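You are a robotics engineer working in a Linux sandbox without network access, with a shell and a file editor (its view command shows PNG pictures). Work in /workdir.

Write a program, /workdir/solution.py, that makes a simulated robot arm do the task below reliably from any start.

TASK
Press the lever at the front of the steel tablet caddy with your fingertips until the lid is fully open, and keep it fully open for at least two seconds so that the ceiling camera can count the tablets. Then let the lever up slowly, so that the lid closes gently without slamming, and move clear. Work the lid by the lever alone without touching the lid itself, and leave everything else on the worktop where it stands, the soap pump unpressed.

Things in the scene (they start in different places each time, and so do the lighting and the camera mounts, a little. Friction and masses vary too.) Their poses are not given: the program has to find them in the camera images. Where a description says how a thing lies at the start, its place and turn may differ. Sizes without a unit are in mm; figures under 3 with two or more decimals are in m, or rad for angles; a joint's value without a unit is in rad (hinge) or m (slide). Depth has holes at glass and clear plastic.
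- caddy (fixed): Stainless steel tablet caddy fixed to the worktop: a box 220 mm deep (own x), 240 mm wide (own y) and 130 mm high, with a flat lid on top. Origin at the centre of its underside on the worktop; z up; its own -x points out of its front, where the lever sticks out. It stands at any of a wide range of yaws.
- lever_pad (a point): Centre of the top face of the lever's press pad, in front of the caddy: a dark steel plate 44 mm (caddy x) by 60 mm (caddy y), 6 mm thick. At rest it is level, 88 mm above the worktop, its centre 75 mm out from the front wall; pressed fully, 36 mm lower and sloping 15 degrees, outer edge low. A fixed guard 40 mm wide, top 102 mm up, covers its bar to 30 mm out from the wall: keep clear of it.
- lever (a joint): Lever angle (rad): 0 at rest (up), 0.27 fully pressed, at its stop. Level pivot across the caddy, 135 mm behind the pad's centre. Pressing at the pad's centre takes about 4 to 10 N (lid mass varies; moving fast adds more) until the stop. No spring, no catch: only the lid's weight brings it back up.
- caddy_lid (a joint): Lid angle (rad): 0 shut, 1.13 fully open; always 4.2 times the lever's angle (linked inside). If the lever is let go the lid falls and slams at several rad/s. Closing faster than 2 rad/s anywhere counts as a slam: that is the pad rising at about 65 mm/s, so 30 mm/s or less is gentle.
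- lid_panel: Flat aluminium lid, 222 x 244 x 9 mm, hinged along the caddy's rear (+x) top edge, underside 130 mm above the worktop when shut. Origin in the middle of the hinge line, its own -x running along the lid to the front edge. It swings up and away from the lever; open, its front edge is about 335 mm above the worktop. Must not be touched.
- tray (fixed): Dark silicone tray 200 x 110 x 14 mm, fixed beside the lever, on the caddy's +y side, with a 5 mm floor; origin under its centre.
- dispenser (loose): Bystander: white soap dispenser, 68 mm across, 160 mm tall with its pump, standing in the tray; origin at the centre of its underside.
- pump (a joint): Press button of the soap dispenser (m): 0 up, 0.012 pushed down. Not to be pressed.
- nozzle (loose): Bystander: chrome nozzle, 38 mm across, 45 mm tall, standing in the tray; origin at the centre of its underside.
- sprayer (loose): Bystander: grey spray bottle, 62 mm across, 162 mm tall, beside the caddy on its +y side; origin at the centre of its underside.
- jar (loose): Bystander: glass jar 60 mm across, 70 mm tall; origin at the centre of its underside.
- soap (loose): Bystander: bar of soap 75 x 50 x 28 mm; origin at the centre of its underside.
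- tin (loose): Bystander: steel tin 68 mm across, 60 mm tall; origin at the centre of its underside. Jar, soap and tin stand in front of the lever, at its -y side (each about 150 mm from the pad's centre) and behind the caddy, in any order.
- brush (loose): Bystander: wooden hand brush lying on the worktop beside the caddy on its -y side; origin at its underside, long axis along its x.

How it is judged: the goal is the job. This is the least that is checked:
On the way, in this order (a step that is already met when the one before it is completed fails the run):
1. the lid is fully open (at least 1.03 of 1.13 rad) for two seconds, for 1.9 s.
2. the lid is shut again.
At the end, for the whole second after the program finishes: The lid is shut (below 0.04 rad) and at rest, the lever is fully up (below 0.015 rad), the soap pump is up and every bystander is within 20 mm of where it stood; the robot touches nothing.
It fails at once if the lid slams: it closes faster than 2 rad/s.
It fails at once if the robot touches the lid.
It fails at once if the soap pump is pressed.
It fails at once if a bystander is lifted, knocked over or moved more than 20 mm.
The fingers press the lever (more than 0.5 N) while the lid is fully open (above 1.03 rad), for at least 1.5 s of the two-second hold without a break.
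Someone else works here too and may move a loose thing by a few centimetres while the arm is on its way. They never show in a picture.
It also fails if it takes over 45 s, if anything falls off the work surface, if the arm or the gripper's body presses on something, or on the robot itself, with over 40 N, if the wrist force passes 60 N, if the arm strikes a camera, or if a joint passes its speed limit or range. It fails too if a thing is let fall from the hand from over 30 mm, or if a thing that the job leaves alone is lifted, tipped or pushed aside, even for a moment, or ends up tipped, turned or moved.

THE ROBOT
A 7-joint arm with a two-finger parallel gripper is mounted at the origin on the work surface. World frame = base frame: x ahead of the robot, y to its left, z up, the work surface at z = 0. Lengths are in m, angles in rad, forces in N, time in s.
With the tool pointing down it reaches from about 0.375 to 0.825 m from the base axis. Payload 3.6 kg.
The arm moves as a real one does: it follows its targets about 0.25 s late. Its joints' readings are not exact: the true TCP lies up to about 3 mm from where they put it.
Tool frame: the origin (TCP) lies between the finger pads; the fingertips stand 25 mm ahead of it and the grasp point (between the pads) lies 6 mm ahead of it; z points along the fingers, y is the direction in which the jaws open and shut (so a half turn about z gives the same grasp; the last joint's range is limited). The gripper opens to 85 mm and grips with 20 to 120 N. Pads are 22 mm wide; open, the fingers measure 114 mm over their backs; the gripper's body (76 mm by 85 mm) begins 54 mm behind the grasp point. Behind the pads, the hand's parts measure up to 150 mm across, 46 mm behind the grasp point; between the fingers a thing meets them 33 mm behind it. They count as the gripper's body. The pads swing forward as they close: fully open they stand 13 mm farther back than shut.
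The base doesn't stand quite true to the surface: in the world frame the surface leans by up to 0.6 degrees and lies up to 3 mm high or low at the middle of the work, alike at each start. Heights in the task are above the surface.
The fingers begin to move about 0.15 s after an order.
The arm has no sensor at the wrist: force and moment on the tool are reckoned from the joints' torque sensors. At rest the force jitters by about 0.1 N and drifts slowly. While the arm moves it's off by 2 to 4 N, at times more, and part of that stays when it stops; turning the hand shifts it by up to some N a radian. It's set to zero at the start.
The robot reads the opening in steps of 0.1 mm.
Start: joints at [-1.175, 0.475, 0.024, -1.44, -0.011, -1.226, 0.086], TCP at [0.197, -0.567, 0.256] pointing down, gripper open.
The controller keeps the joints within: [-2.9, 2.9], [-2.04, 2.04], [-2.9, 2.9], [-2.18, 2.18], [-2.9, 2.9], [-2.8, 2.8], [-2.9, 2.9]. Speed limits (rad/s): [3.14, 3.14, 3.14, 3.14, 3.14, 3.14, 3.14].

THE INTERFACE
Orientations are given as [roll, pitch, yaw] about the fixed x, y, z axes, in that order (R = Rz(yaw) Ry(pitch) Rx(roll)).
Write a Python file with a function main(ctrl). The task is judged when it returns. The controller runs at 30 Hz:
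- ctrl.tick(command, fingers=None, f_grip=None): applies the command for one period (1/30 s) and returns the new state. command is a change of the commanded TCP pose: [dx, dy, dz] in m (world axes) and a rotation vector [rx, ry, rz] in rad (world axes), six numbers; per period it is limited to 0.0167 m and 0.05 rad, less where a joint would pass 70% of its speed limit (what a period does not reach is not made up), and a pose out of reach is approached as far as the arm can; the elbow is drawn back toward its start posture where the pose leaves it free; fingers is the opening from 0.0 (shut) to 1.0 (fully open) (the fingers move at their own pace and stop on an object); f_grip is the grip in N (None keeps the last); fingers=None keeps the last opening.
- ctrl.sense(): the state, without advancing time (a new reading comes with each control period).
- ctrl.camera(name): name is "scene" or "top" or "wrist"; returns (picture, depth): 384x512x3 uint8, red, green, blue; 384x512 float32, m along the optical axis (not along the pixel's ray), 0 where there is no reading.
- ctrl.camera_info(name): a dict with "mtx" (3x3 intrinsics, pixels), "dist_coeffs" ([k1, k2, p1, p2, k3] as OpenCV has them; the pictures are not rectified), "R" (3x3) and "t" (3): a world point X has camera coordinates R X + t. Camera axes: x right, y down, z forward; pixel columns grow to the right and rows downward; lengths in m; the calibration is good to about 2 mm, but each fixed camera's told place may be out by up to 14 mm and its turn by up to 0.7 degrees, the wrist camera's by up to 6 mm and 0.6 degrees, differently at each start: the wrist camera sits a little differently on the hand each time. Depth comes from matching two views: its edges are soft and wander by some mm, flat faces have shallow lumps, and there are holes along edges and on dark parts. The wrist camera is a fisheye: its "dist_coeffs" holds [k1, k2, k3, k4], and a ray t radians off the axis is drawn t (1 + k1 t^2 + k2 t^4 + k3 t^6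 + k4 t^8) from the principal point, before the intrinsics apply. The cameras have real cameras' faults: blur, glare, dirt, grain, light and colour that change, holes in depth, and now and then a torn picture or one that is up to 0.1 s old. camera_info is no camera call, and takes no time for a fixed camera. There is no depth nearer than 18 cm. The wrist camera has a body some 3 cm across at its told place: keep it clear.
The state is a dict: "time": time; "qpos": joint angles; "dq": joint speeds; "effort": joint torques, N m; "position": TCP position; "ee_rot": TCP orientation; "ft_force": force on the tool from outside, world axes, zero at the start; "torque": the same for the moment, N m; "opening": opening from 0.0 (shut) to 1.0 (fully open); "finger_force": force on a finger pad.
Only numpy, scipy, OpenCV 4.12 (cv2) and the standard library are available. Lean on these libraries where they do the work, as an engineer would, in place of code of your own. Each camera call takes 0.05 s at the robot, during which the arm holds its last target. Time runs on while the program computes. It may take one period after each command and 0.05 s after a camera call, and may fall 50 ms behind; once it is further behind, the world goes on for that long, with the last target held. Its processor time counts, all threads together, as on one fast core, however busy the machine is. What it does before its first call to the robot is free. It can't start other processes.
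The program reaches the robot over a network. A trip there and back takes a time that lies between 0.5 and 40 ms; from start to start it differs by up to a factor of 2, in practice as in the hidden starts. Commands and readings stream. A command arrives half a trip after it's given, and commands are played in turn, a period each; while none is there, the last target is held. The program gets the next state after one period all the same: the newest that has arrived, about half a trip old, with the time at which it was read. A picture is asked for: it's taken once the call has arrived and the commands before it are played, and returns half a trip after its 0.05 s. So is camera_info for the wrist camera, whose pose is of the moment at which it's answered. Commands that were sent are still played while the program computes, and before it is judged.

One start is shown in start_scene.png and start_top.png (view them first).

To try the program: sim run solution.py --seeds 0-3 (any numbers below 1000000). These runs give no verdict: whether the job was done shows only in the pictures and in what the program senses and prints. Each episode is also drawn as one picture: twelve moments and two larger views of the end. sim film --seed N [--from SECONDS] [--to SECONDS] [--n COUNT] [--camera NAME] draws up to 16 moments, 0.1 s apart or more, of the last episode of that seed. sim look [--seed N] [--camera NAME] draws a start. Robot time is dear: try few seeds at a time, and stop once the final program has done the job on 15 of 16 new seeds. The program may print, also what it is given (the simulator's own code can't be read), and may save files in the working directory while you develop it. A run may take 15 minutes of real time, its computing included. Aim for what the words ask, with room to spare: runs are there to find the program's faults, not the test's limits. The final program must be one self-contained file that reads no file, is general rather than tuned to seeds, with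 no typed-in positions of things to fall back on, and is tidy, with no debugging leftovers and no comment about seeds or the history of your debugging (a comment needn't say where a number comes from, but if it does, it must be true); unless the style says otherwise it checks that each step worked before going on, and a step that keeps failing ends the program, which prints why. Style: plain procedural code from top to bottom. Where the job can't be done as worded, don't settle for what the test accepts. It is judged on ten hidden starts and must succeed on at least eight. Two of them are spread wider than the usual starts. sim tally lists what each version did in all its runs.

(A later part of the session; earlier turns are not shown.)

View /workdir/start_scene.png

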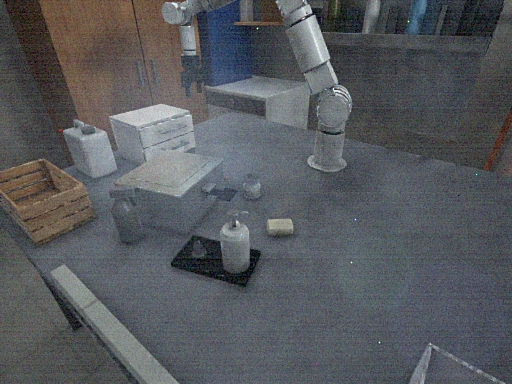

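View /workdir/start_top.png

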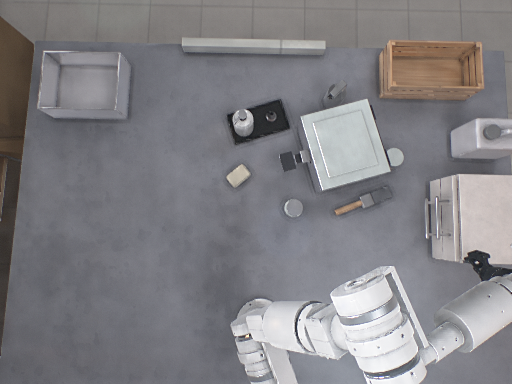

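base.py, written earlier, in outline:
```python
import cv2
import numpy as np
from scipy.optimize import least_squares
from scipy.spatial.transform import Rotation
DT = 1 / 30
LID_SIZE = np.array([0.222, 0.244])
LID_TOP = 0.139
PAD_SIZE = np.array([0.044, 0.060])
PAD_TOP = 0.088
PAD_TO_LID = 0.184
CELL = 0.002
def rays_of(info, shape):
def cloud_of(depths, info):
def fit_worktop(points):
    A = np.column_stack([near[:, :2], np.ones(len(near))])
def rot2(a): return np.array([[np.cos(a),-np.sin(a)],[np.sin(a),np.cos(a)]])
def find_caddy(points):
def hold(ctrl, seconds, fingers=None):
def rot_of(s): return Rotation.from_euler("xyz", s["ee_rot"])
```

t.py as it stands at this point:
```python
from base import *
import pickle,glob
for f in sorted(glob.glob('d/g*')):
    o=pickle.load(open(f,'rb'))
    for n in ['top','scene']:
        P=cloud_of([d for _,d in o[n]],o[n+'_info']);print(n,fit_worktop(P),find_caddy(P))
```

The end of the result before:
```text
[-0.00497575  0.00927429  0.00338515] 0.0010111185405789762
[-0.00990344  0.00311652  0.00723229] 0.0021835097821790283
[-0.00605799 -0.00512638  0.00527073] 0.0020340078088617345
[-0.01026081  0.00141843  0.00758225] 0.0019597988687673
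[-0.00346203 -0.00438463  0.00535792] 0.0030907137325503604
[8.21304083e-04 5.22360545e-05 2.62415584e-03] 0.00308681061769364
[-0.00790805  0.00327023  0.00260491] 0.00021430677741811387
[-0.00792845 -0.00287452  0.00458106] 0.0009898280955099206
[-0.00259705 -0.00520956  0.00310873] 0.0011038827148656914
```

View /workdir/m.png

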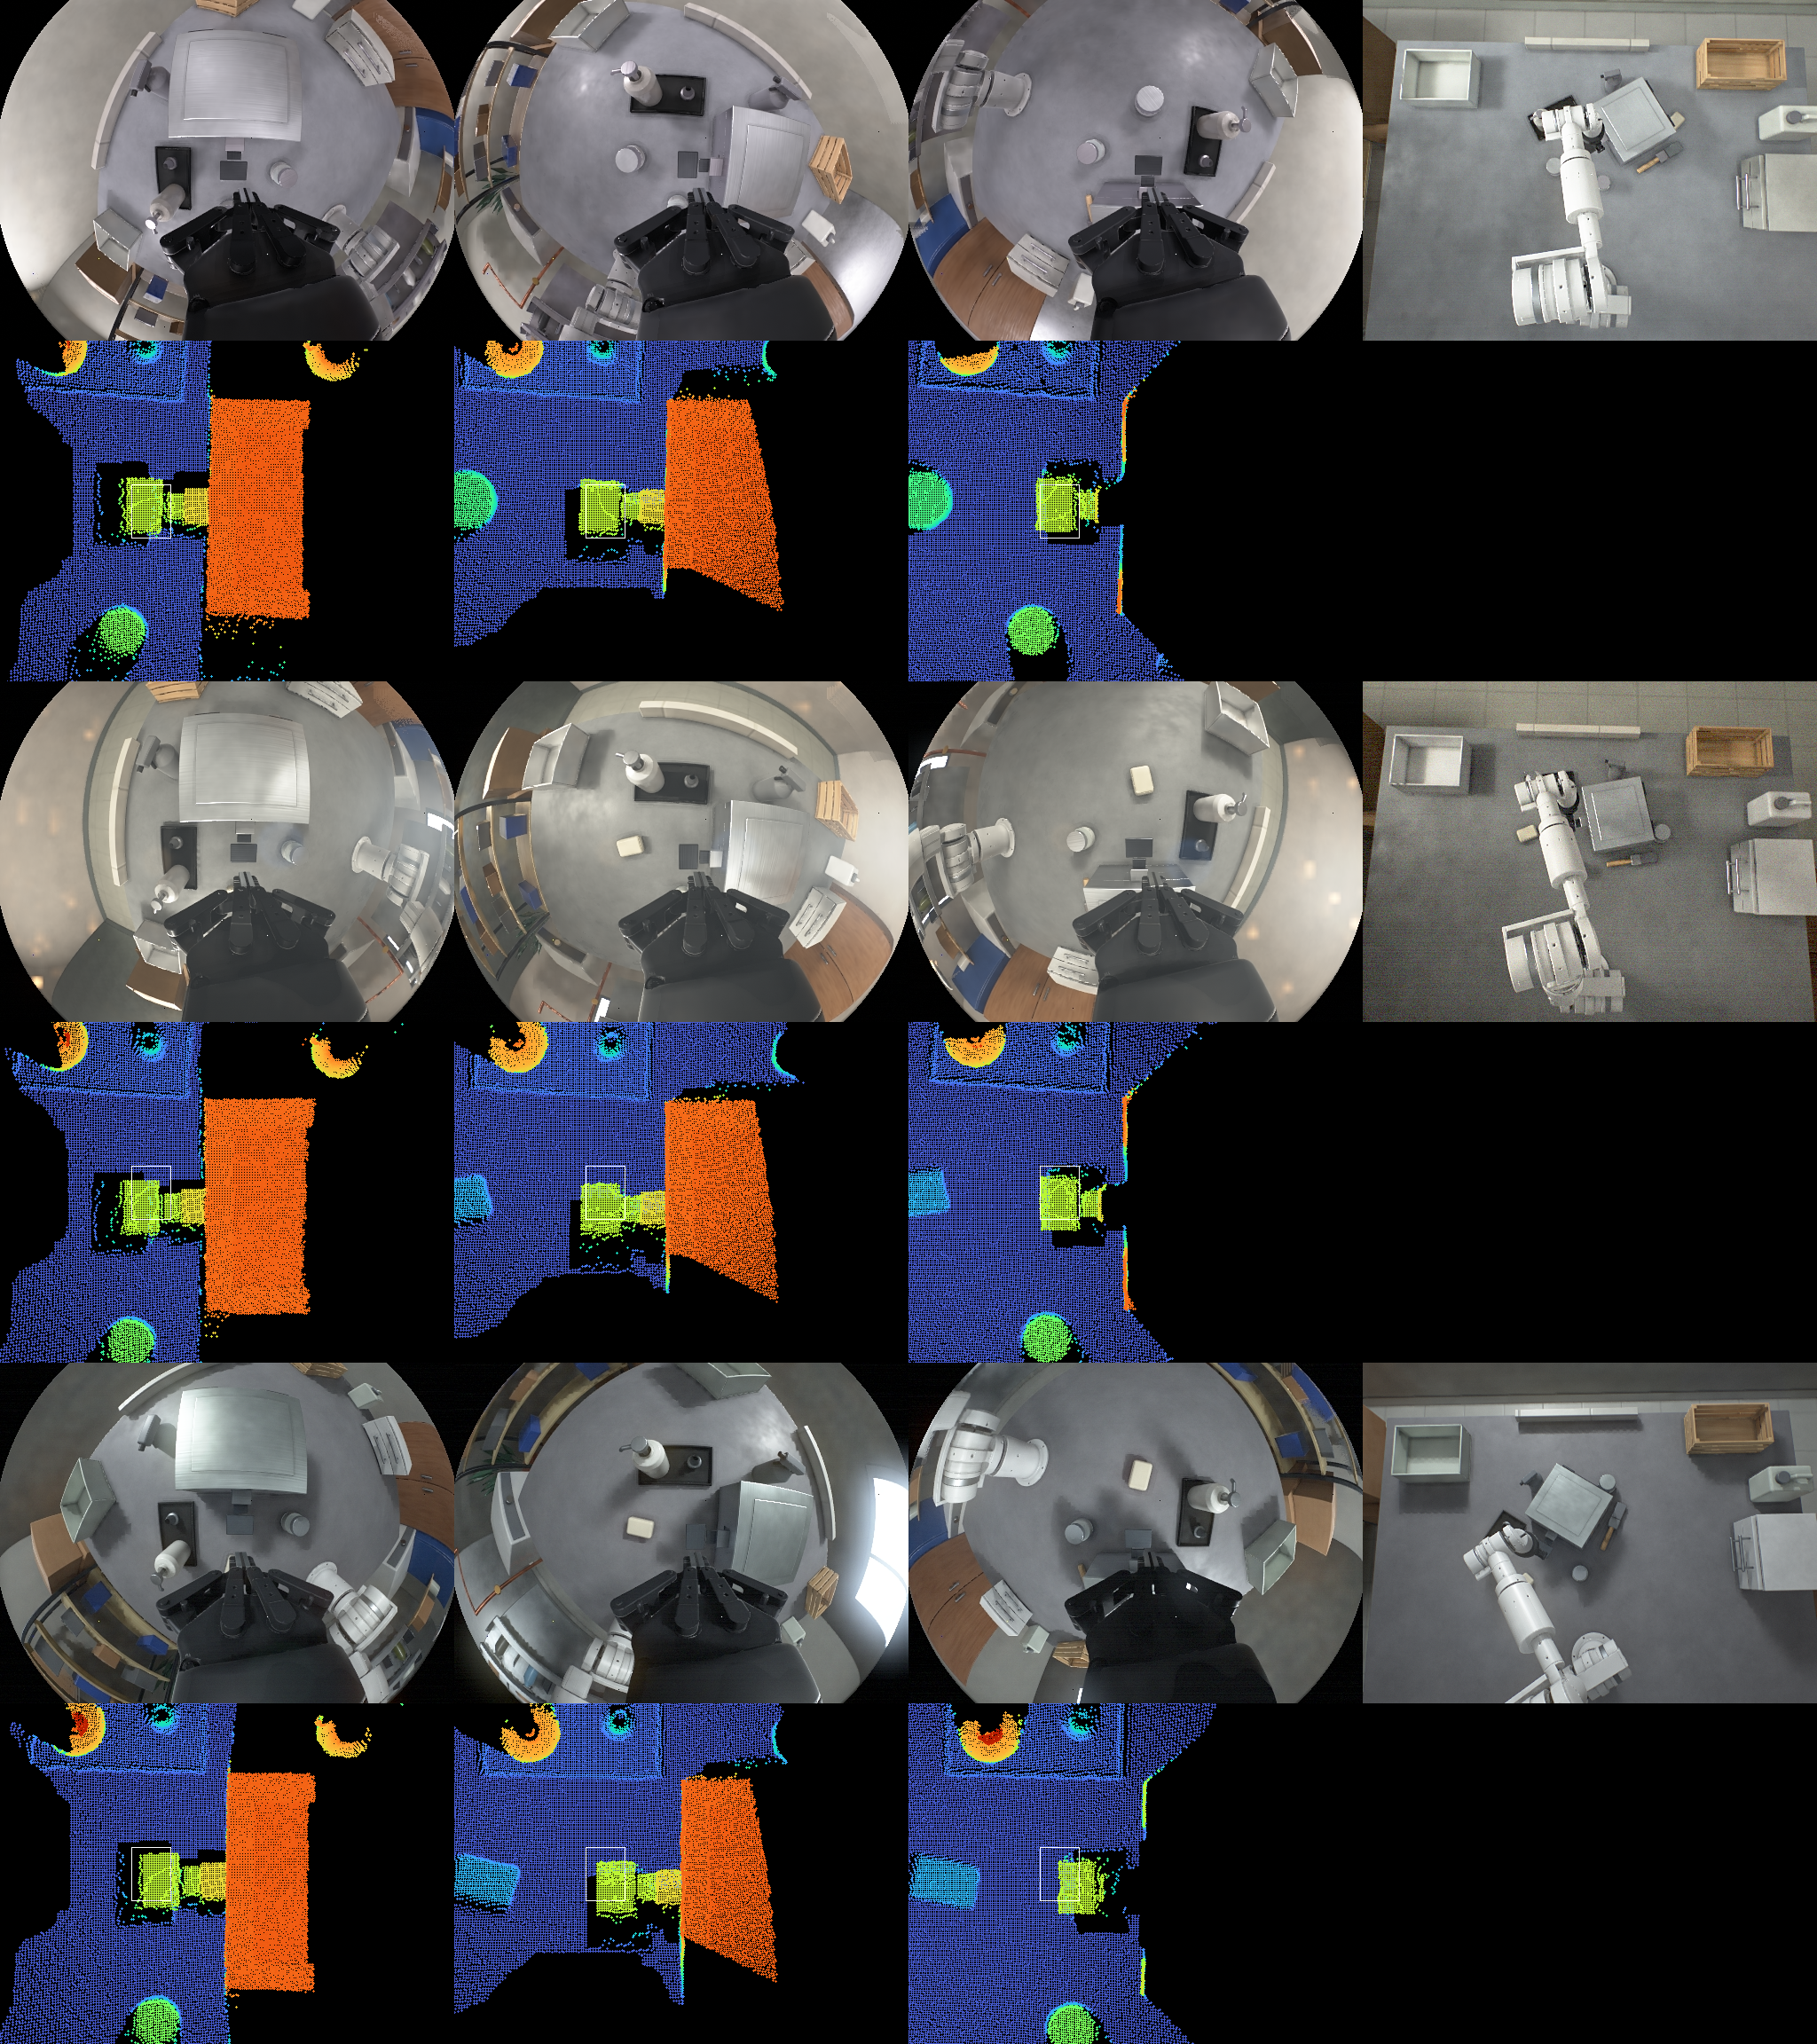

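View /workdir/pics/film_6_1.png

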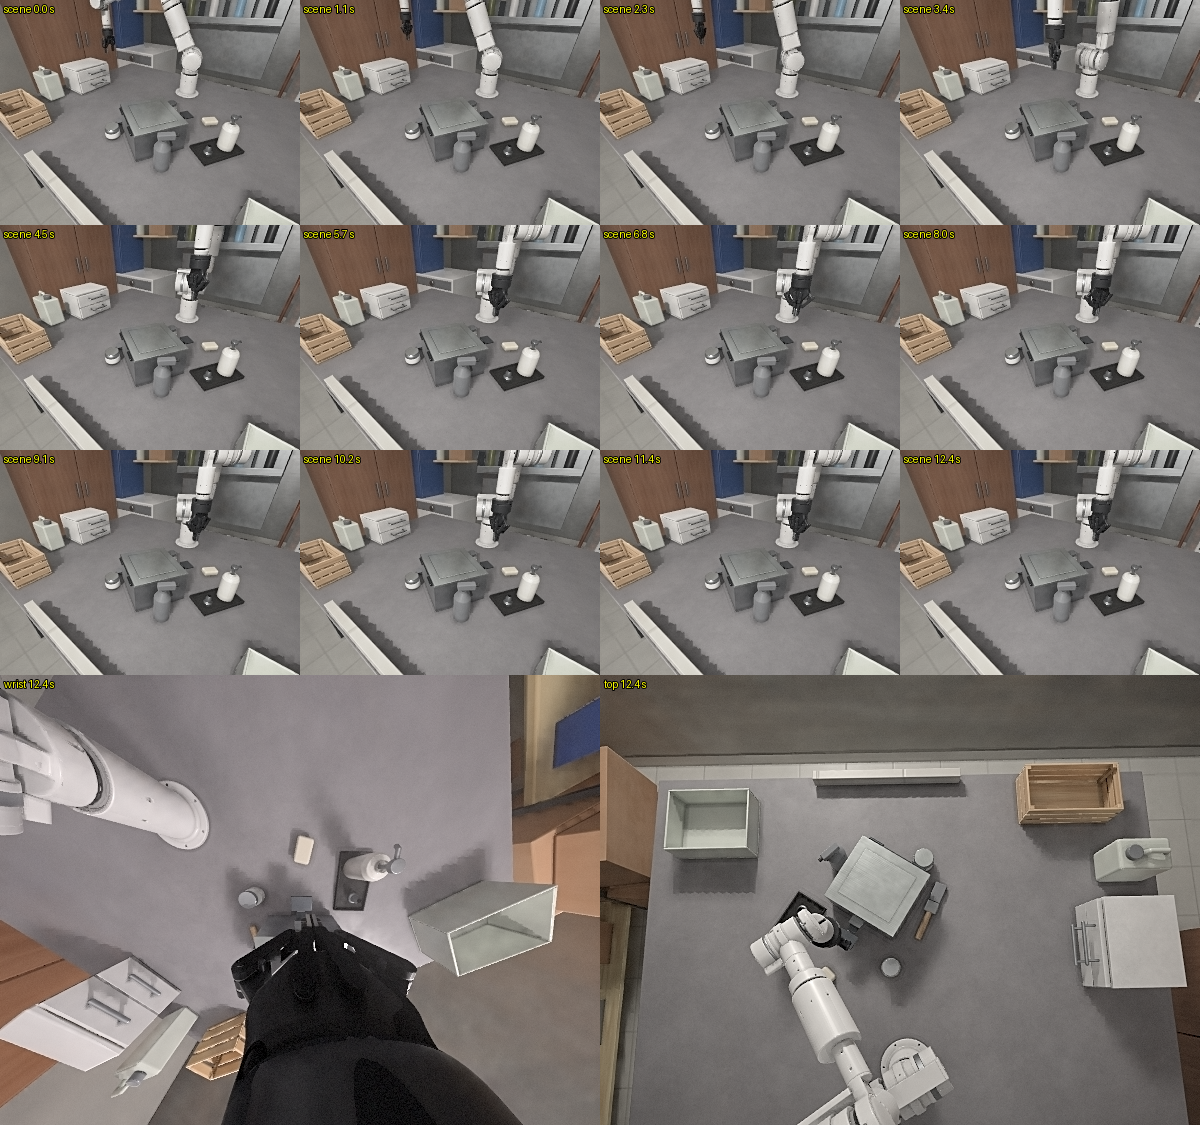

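```bash
cd /workdir; cat >> base.py <<'E'

def find_pad(points, guess, yaw):
    points = points[np.linalg.norm(points[:, :2] - guess, axis=1) < 0.35]
    plane = fit_worktop(points)
    h = points[:, 2] - points[:, :2] @ plane[:2] - plane[2]
    loc = (points[:, :2] - guess) @ rot2(yaw)
    half = 0.09; c=0.001
    on = (np.abs(h - PAD_TOP) < 0.008) & (np.abs(loc).max(1) < half)
    n = 181
    grid = np.zeros((n, n), np.uint8)
    ij = np.round((loc[on] + half) / c).astype(int)
    grid[ij[:, 1], ij[:, 0]] = 1
    grid = cv2.morphologyEx(grid, cv2.MORPH_CLOSE, np.ones((5, 5))).astype(np.float32)
    y, x = np.mgrid[-40:41, -32:33] * c
    ins = (np.abs(x) <= PAD_SIZE[0] / 2) & (np.abs(y) <= PAD_SIZE[1] / 2)
    T = np.where(ins, 1.0, np.where((x > 0) & (np.abs(y) < 0.02), 0.0, -1.0)).astype(np.float32) / ins.sum()
    sc = cv2.GaussianBlur(cv2.filter2D(grid, -1, T, borderType=cv2.BORDER_CONSTANT), (0, 0), 2)
    _, best, _, at = cv2.minMaxLoc(sc)
    off = np.array(at) * c - half
    top = on & (np.abs(loc - off) < PAD_SIZE / 3).all(1)
    return np.r_[guess + rot2(yaw) @ off, np.median(points[top, 2])], best, off, np.median(h[top])
E
cat > t.py <<'E'
from base import *
import pickle,glob
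for f in sorted(glob.glob('d/p*')):
    o=pickle.load(open(f,'rb')); pad,yaw=o['est']
    for n in ['w0','w1','w2']:
        P=cloud_of([d for _,d in o[n]['fr']],o[n]['info']);print(n,find_pad(P,pad,yaw))
E
python3 t.py
cat base.py > p2.py; sed -n '/^import pickle/,/^def main/p' p1.py >> p2.py; cat >> p2.py <<'E'
    o={}
    o['top']=snap(ctrl,'top')
    _,pad,yaw=find_caddy(cloud_of([d for _,d in o['top']['fr']],o['top']['info']))
    s=ctrl.sense()
    move(ctrl,s['position']+[0,0,0.07],s['ee_rot'][2])
    az=np.arctan2(pad[1],pad[0]); ty=min(yaw+np.pi,az+2.75)
    move(ctrl,np.r_[pad,0.30],ty-np.pi)
    E=[]
    for t in (ty-np.pi,ty):
        move(ctrl,np.r_[pad-0.025*rot2(t)[:,0],0.24],t)
        w=snap(ctrl,'wrist'); r=find_pad(cloud_of([d for _,d in w['fr']],w['info']),pad,yaw); print(r); E.append(r[0])
    pad=np.mean(E,0); o['est']=pad,yaw
    ax=np.r_[rot2(yaw)[:,0],0]
    st=pad-0.003*ax+[0,0,0.04]
    move(ctrl,st+[0,0,.03],ty,0.15)
    move(ctrl,st,ty,0.15)
    def at(d): return ax*(0.135-np.sqrt(.135**2-max(d,0)**2))-[0,0,d]
    d=-0.015; L=[]; f0=ctrl.sense()['ft_force'][2]
    def step(v):
        nonlocal d
        s=ctrl.tick(np.r_[at(d+v*DT)-at(d),0,0,0]); d+=v*DT
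        L.append([s['time'],d,pad[2]+.025-s['position'][2],s['ft_force'][2]-f0,s['ft_force']@ax,(s['position']-pad)@ax]); return s['ft_force'][2]-f0
    while d<0.046:
        if step(0.012 if d<0.026 else 0.004)>18: break
    for _ in range(60): step(0)
    for n in ('top','scene','wrist'): o['h'+n]=snap(ctrl,n,3)
    while d>-0.015: step(-0.015)
    for _ in range(20): step(0)
    o['L']=np.array(L)
    move(ctrl,st+[0,0,.15],ty,0.15)
    pickle.dump(o,open(f'd/q{time.time_ns()}.pkl','wb'))
    for l in L[::6]: print(np.round(np.array(l)*[1,1e3,1e3,1,1,1e3],1))
E
sim run p2.py --seeds 1-2
```

```text
w0 (array([0.5180015 , 0.03160924, 0.08926666]), 0.8145038485527039, array([-0.008,  0.007]), np.float64(0.08816226595485654))
w1 (array([0.51740066, 0.02884537, 0.09043678]), 0.8614248037338257, array([-0.006,  0.005]), np.float64(0.0882465568063615))
w2 (array([0.52016453, 0.02824452, 0.09004086]), 0.8477830290794373, array([-0.004,  0.007]), np.float64(0.088067188223279))
w0 (array([0.54057935, 0.0836464 , 0.08939814]), 0.8057166337966919, array([-0.011, -0.016]), np.float64(0.0872729455082148))
w1 (array([0.53885721, 0.07716302, 0.0904504 ]), 0.8502782583236694, array([-0.005, -0.019]), np.float64(0.08728696781564721))
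w2 (array([0.5457458 , 0.07348236, 0.09027063]), 0.8382846117019653, array([ 0.   , -0.013]), np.float64(0.08719756397080482))
w0 (array([0.38693606, 0.18208017, 0.08831918]), 0.8497908115386963, array([ 0.01 , -0.008]), np.float64(0.08819144399595233))
w1 (array([0.38447102, 0.17421101, 0.08916871]), 0.8595741391181946, array([ 0.012, -0.016]), np.float64(0.08813339147235336))
w2 (array([0.39129728, 0.17003942, 0.08941821]), 0.8217042684555054, array([ 0.02 , -0.016]), np.float64(0.08825521766823215))
seed 1: ran (27.75 s, 0.1 s of it while the program computed)
  peaks (forces smoothed over 0.04 s; joint_speed as a share of its limit): {'wrist_N': 27.57, 'joint_speed': 0.46}
  printed:
    [0.24389639 0.22446053] 58.570438385009766 0.0
    [0.24389639 0.22446053] 148.57043838500977 0.0
    [0.24389639 0.22446053] 238.57043838500977 0.06037735849056604
    [0.24389639 0.22446053] 328.57043838500977 0.5869565217391305
    moved 1.3583 [ 0.2 -1.6  0.6] [-0.005  0.002  0.001] [-1.18  0.43  0.04 -1.33 -0.02 -1.38  0.09] [0.7 1.2 1.5]
    moved 4.5583 [ -8.6 -20.7   1.4] [-0.002 -0.001 -0.003] [ 0.27  0.04  0.29 -1.9  -0.01 -1.2   1.12] [ 1.5  4.1 -2.4]
    moved 5.5583 [1.4 0.7 0.9] [ 0.001 -0.     0.001] [ 0.45  0.12  0.2  -1.98 -0.03 -1.04  1.21] [2.5 4.1 1.6]
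    (array([0.38916407, 0.18189055, 0.08821608]), 0.8655173778533936, array([ 0.012, -0.007]), np.float64(0.0881899147204693))
    moved 9.9083 [1.  1.  0.8] [-0.002  0.002 -0.001] [ 0.43  0.18  0.11 -1.9  -0.03 -1.06 -2.04] [-7.4  6.5  0.9]
    (array([0.39215056, 0.16951797, 0.08937602]), 0.8365055918693542, array([ 0.021, -0.016]), np.float64(0.08830214176651498))
    moved 11.3167 [0.3 0.1 0.8] [ 0. -0. -0.] [ 0.51  0.27  0.03 -2.04 -0.01 -0.83 -2.04] [-5.8  5.4 -0.6]
    moved 12.3167 [-0.5 -0.3 -0.6] [-0.     0.001  0.   ] [ 0.55  0.33 -0.01 -2.07  0.01 -0.75 -2.06] [-6.3  4.4  0.8]
    moved 26.4333 [-0.2  0.1 -0.5] [-0.  0.  0.] [ 0.65  0.15 -0.13 -1.84  0.02 -1.15 -2.08] [-6.5  4.8 -1.8]
    [ 12.4 -14.6 -14.3  -0.   -7.4  -3.4]
    [ 12.6 -12.2 -13.4   1.   -8.   -3.6]
    [ 12.8  -9.8 -11.6   1.5  -9.7  -3.5]
    [13.  -7.4 -9.6  0.9 -9.3 -3.2]
    [13.2 -5.  -7.5  0.8 -8.7 -3. ]
    [13.4 -2.6 -5.4  1.4 -8.5 -2.7]
    [13.6 -0.2 -2.7  1.  -8.3 -3. ]
    [13.8  2.2 -0.3  3.8 -9.8 -3.1]
    [ 14.    4.6   2.    3.5 -10.3  -3.1]
    [14.2  7.   4.6  4.2 -9.7 -3. ]
    [14.4  9.4  7.   4.4 -9.7 -2.9]
    [ 14.6  11.8   9.5   3.2 -10.3  -2.8]
    [14.8 14.2 11.9  3.6 -9.4 -2.6]
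    [ 15.   16.6  14.3   3.8 -10.5  -2.4]
    [15.2 19.  16.7  4.  -9.5 -2.1]
    [15.4 21.4 19.1  2.8 -8.8 -1.8]
    [15.6 23.8 21.5  2.2 -8.5 -1.4]
    [15.8 26.2 23.9  1.9 -9.6 -1. ]
    [16.  27.  26.1  1.2 -9.9 -0.6]
    [16.2 27.8 27.3  1.7 -9.2 -0.3]
    [16.4 28.6 28.3  1.9 -9.2 -0.1]
    [16.6 29.4 29.1  2.2 -9.6 -0.1]
    [ 16.8  30.2  30.    2.8 -10.    0. ]
    [ 17.   31.   30.8   2.2 -10.    0.1]
    [ 17.2  31.8  31.6   2.5 -10.    0.3]
    [17.4 32.6 32.4  1.7 -9.8  0.4]
    [17.6 33.4 33.2  2.  -9.8  0.6]
    [17.8 34.2 34.   1.7 -9.8  0.8]
    [ 18.   35.   34.5  10.2 -11.3   0.9]
    [ 18.2  35.8  34.8  18.2 -12.2   0.9]
    [ 18.4  35.8  35.   25.3 -12.6   1. ]
    [ 18.6  35.8  35.1  27.5 -13.2   1. ]
    [ 18.8  35.8  35.1  27.6 -12.9   1. ]
    [ 19.   35.8  35.1  27.5 -12.8   1. ]
    [ 19.2  35.8  35.1  27.6 -12.8   1. ]
    [ 19.4  35.8  35.1  27.6 -12.9   1. ]
    [ 19.6  35.8  35.1  27.6 -12.9   1. ]
    [ 19.8  35.8  35.1  27.6 -12.9   1. ]
    [ 20.   35.8  35.1  27.7 -12.9   1. ]
    [ 20.2  35.8  35.1  27.4 -12.9   1. ]
    [ 21.   32.8  35.1  26.8 -12.3   1. ]
    [ 21.2  29.8  34.9  22.1 -10.9   0.9]
    [21.4 26.8 34.2  0.2 -9.7 -1.1]
    [21.6 23.8 30.3  1.7 -9.3 -2. ]
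    [ 21.8  20.8  26.2   1.7 -10.6  -2.1]
    [ 22.   17.8  22.7   1.  -12.3  -1.9]
    [ 22.2  14.8  19.5   1.5 -11.4  -2. ]
    [ 22.4  11.8  16.4   2.8 -11.3  -2.3]
    [ 22.6   8.8  13.4   3.5 -11.9  -2.6]
    [ 22.8   5.8  10.4   3.6 -11.2  -2.8]
    [ 23.    2.8   7.4   4.1 -12.   -3. ]
    [ 23.2  -0.2   4.4   4.5 -12.5  -3.1]
    [ 23.4  -3.2   1.4   4.4 -11.2  -3.1]
    [23.6 -6.2 -1.7 -0.9 -9.4 -2.4]
    [23.8 -9.2 -4.6 -1.3 -8.5 -2.8]
    [ 24.  -12.2  -7.6  -1.6  -8.   -3. ]
    [ 24.2 -15.2 -10.6  -0.9  -9.4  -3.1]
    [ 24.4 -15.2 -13.2  -1.3  -9.7  -3.1]
    [ 24.6 -15.2 -14.1  -1.5  -9.8  -3.2]
    [ 24.8 -15.2 -14.4  -1.3  -9.6  -3.2]
seed 2: ran (28.35 s, 0.08 s of it while the program computed)
  peaks (forces smoothed over 0.04 s; joint_speed as a share of its limit): {'wrist_N': 27.56, 'joint_speed': 0.44}
  printed:
    [0.24430857 0.23012619] 11.689370155334473 0.0
    [0.24430857 0.23012619] 101.68937015533447 0.0
    [0.24430857 0.23012619] 191.68937015533447 0.04868913857677903
    [0.24430857 0.23012619] 281.6893701553345 0.5196850393700787
    moved 1.3333 [ 0.2 -1.6  0.6] [-0.005  0.002  0.001] [-1.18  0.43  0.04 -1.33 -0.02 -1.38  0.09] [-0.2 -1.1  2. ]
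    moved 4.3667 [-3.6 -4.6  2.1] [-0.001 -0.002 -0.003] [ 0.09  0.35  0.16 -1.51 -0.06 -1.29  1.63] [ 2.4 -2.   1.8]
    moved 5.3667 [ 0.7  0.7 -0.1] [0.    0.001 0.001] [ 0.18  0.4   0.11 -1.59 -0.05 -1.15  1.67] [-0.6 -0.8  0.7]
    (array([0.54037675, 0.08462566, 0.08946731]), 0.8418645858764648, array([-0.012, -0.016]), np.float64(0.0872930957220755))
    moved 9.7083 [0.3 0.1 0.6] [-0. -0. -0.] [-0.05  0.39  0.31 -1.62 -0.13 -1.15 -1.49] [-3.7 -0.2  0.7]
    (array([0.54554319, 0.07446162, 0.08992329]), 0.8165087699890137, array([-0.001, -0.013]), np.float64(0.0871700810594488))
    moved 11.1417 [ 0.1  0.  -0.8] [ 0.     0.002 -0.   ] [ 0.1   0.45  0.18 -1.75 -0.1  -0.95 -1.45] [-2.  -0.8 -0.5]
    moved 12.1417 [-0.7 -0.2 -0.7] [-0.     0.001 -0.   ] [ 0.15  0.5   0.11 -1.77 -0.07 -0.88 -1.48] [-1.1  0.5  0.3]
    moved 27.0333 [-0.1 -0.  -0.5] [ 0.  0. -0.] [ 0.25  0.37 -0.02 -1.55  0.01 -1.23 -1.55] [-4.3 -1.8  0.6]
    [ 12.2 -14.6 -14.2  -0.   -0.8  -3. ]
    [ 12.4 -12.2 -13.1   0.3  -0.5  -2.9]
    [ 12.6  -9.8 -11.8  -0.2  -0.3  -3. ]
    [12.8 -7.4 -9.7  0.2 -0.5 -3. ]
    [13.  -5.  -7.5  0.2 -0.4 -3. ]
    [13.2 -2.6 -5.2  0.5  0.  -3. ]
    [13.4 -0.2 -2.9  0.4 -0.  -3. ]
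    [13.6  2.2 -0.6  0.2 -0.5 -3. ]
    [13.8  4.6  1.2  5.  -1.5 -3. ]
    [14.   7.   3.4  3.7 -1.6 -3. ]
    [14.2  9.4  5.7  4.  -1.8 -2.9]
    [14.4 11.8  8.2  4.3 -2.  -2.8]
    [14.6 14.2 10.6  4.7 -3.  -2.7]
    [14.8 16.6 13.2  3.8 -3.4 -2.5]
    [15.  19.  16.   3.9 -2.9 -2.2]
    [15.2 21.4 18.7  3.8 -3.8 -1.8]
    [15.4 23.8 21.3  3.8 -4.2 -1.5]
    [15.6 26.2 23.6  5.  -4.8 -1.1]
    [15.8 27.  25.8  3.3 -4.1 -0.7]
    [16.  27.8 27.1  4.  -5.2 -0.4]
    [16.2 28.6 28.1  4.4 -4.8 -0.1]
    [16.4 29.4 28.9  3.1 -3.9  0.1]
    [16.6 30.2 29.8  3.6 -4.1  0.3]
    [16.8 31.  30.6  2.7 -3.3  0.5]
    [17.  31.8 31.4  2.5 -2.6  0.6]
    [17.2 32.6 32.2  1.7 -2.5  0.8]
    [17.4 33.4 33.   1.7 -2.8  1. ]
    [17.6 34.2 33.7  0.7 -2.5  1.2]
    [17.8 35.  34.6  1.1 -2.3  1.5]
    [18.  35.8 35.4  1.2 -2.1  1.7]
    [18.2 36.6 35.9  6.4 -2.8  1.8]
    [18.4 37.4 36.1 12.1 -4.5  1.8]
    [18.6 38.2 36.3 17.3 -5.4  1.9]
    [18.8 38.3 36.5 21.9 -6.3  1.9]
    [19.  38.3 36.5 23.8 -6.7  1.9]
    [19.2 38.3 36.6 24.5 -7.   1.9]
    [19.4 38.3 36.6 24.8 -6.8  1.9]
    [19.6 38.3 36.6 25.2 -7.2  1.9]
    [19.8 38.3 36.6 25.7 -7.   1.9]
    [20.  38.3 36.6 26.1 -6.9  1.9]
    [20.2 38.3 36.6 26.  -7.   1.9]
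    [20.4 38.3 36.6 26.1 -7.   1.9]
    [20.6 38.3 36.7 26.5 -7.   1.9]
    [21.4 35.8 36.7 26.4 -6.8  1.9]
    [21.6 32.8 36.5 22.1 -5.2  1.8]
    [21.8 29.8 36.2 13.2 -2.6  1.7]
    [22.  26.8 35.6  0.1  0.   1. ]
    [22.2 23.8 30.7  1.4 -2.4 -0.2]
    [22.4 20.8 26.2  2.1 -2.4 -0.9]
    [22.6 17.8 22.5  1.4 -0.2 -1.2]
    [22.8 14.8 19.3  3.  -0.1 -1.6]
    [23.  11.8 16.3  3.8 -1.4 -2. ]
    [23.2  8.8 13.3  4.7 -1.1 -2.3]
    [23.4  5.8 10.2  5.4 -2.8 -2.6]
    [23.6  2.8  7.2  5.6 -1.4 -2.7]
    [23.8 -0.2  4.2  5.5 -1.6 -2.8]
    [24.  -3.2  1.2  5.5 -1.9 -2.8]
    [24.2 -6.2 -1.7  1.1 -1.7 -2.9]
    [24.4 -9.2 -4.7  0.8 -0.6 -2.9]
    [ 24.6 -12.2  -7.8   0.8  -0.5  -3. ]
    [ 24.8 -15.2 -10.8   0.2  -0.5  -3. ]
    [ 25.  -15.2 -13.4   0.7   0.6  -3. ]
    [ 25.2 -15.2 -14.3  -0.4   0.4  -3. ]
    [ 25.4 -15.2 -14.5  -0.7   0.1  -3. ]
seed 1 drawn, picture: /workdir/pics/film_8_1.png
seed 2 drawn, picture: /workdir/pics/film_8_2.png
2 run
```

```bash
cd /workdir; cat > t.py <<'E'
from base import *
import pickle,glob
rows=[]
for f in sorted(glob.glob('d/q*')):
    o=pickle.load(open(f,'rb')); pad,yaw=o['est']; r=[];r2=[]
    for n in ['htop','hscene','hwrist']:
        r.append(o[n]['fr'][0][0][...,::-1])
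        P=cloud_of([d for _,d in o[n]['fr']],o[n]['info'])
        L=(P[:,:2]-pad[:2])@rot2(yaw); im=np.zeros((384,512,3),np.uint8)
        k=(abs(L[:,1])<.1)
        for x,z in zip(L[k,0],P[k,2]): cv2.circle(im,(int(100+x*1000),int(370-z*1000)),0,(255,255,255))
        hx,hz=100+295,370-139
        cv2.line(im,(hx,hz),(int(hx-222*np.cos(1.13)),int(hz-222*np.sin(1.13))),(0,0,255)); r2.append(im)
    rows+=[np.hstack(r),np.hstack(r2)]
cv2.imwrite('m.png',np.vstack(rows))
E
python3 t.py
```

View /workdir/m.png

View /workdir/pics/film_8_2.png

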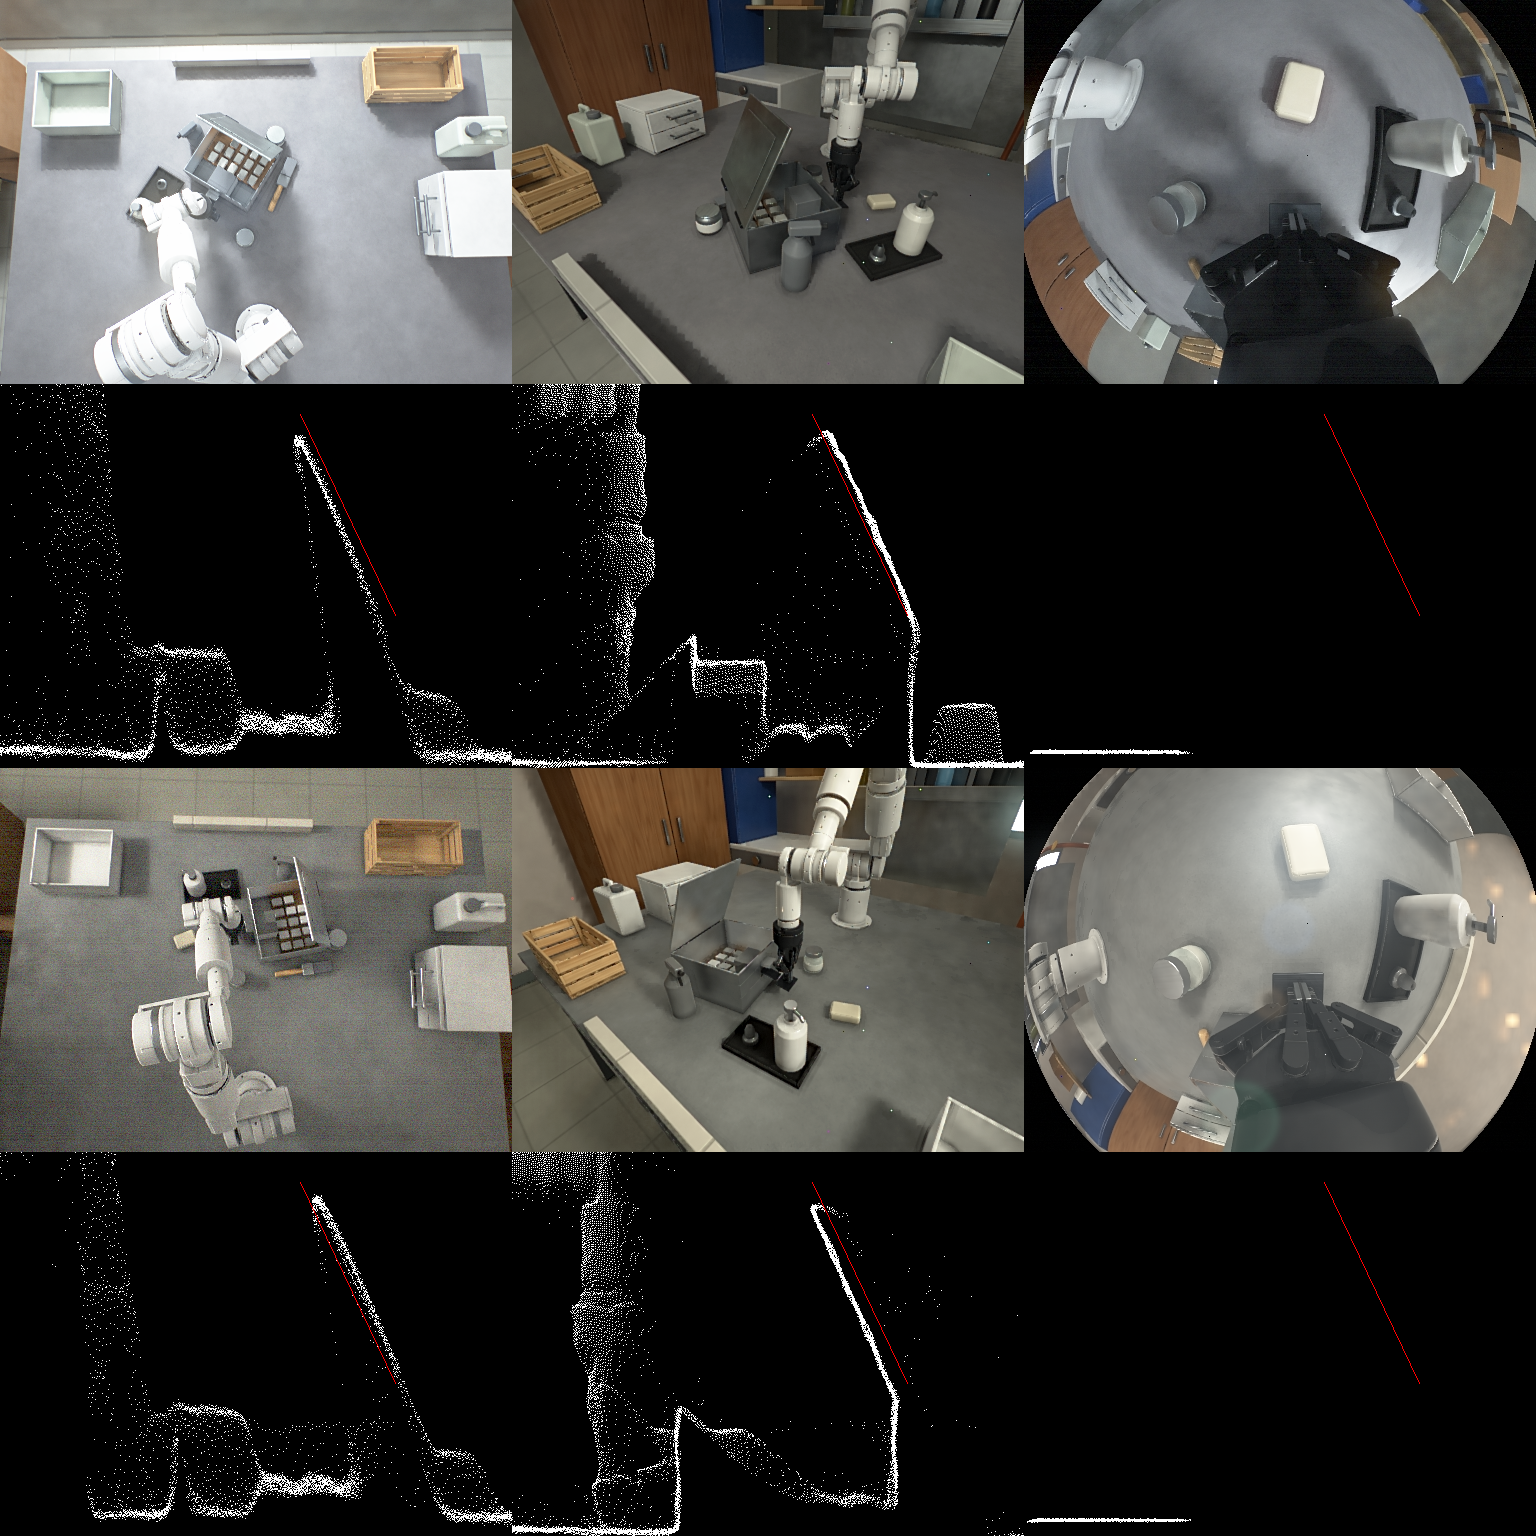

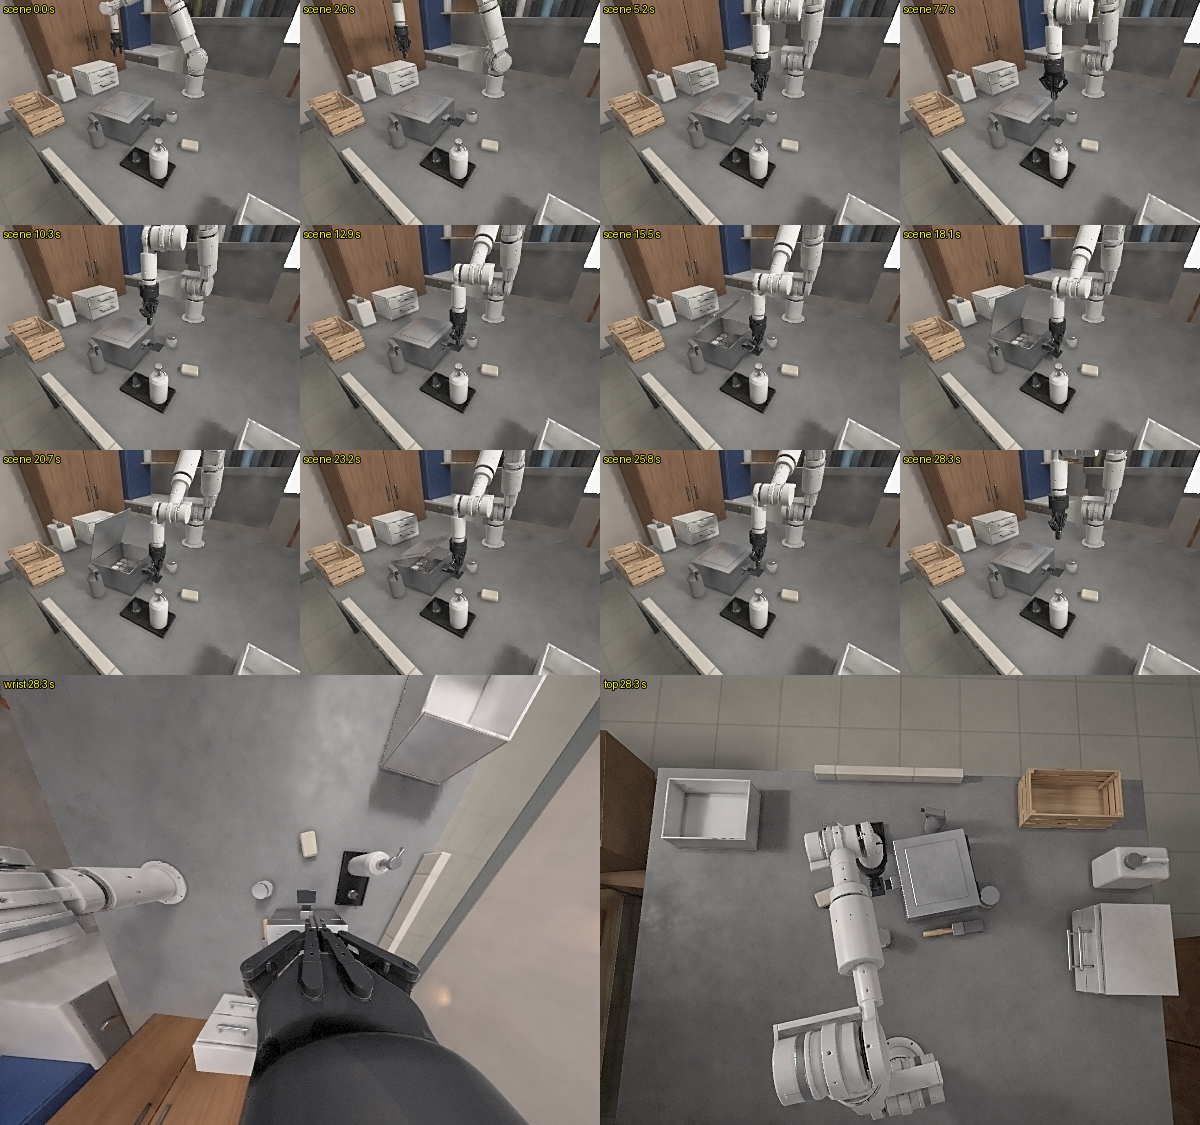

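```bash
cd /workdir; rm -f L.txt; for s in $(seq 10 45); do sim look --seed $s --camera top | awk '{print $2}' >> L.txt; done; python3 -c "
import cv2,numpy as np
I=[cv2.imread(f.strip())[30:330,90:430] for f in open('L.txt')]
cv2.imwrite('m.png',np.vstack([np.hstack(I[i:i+6]) for i in range(0,36,6)]))"
```

View /workdir/m.png

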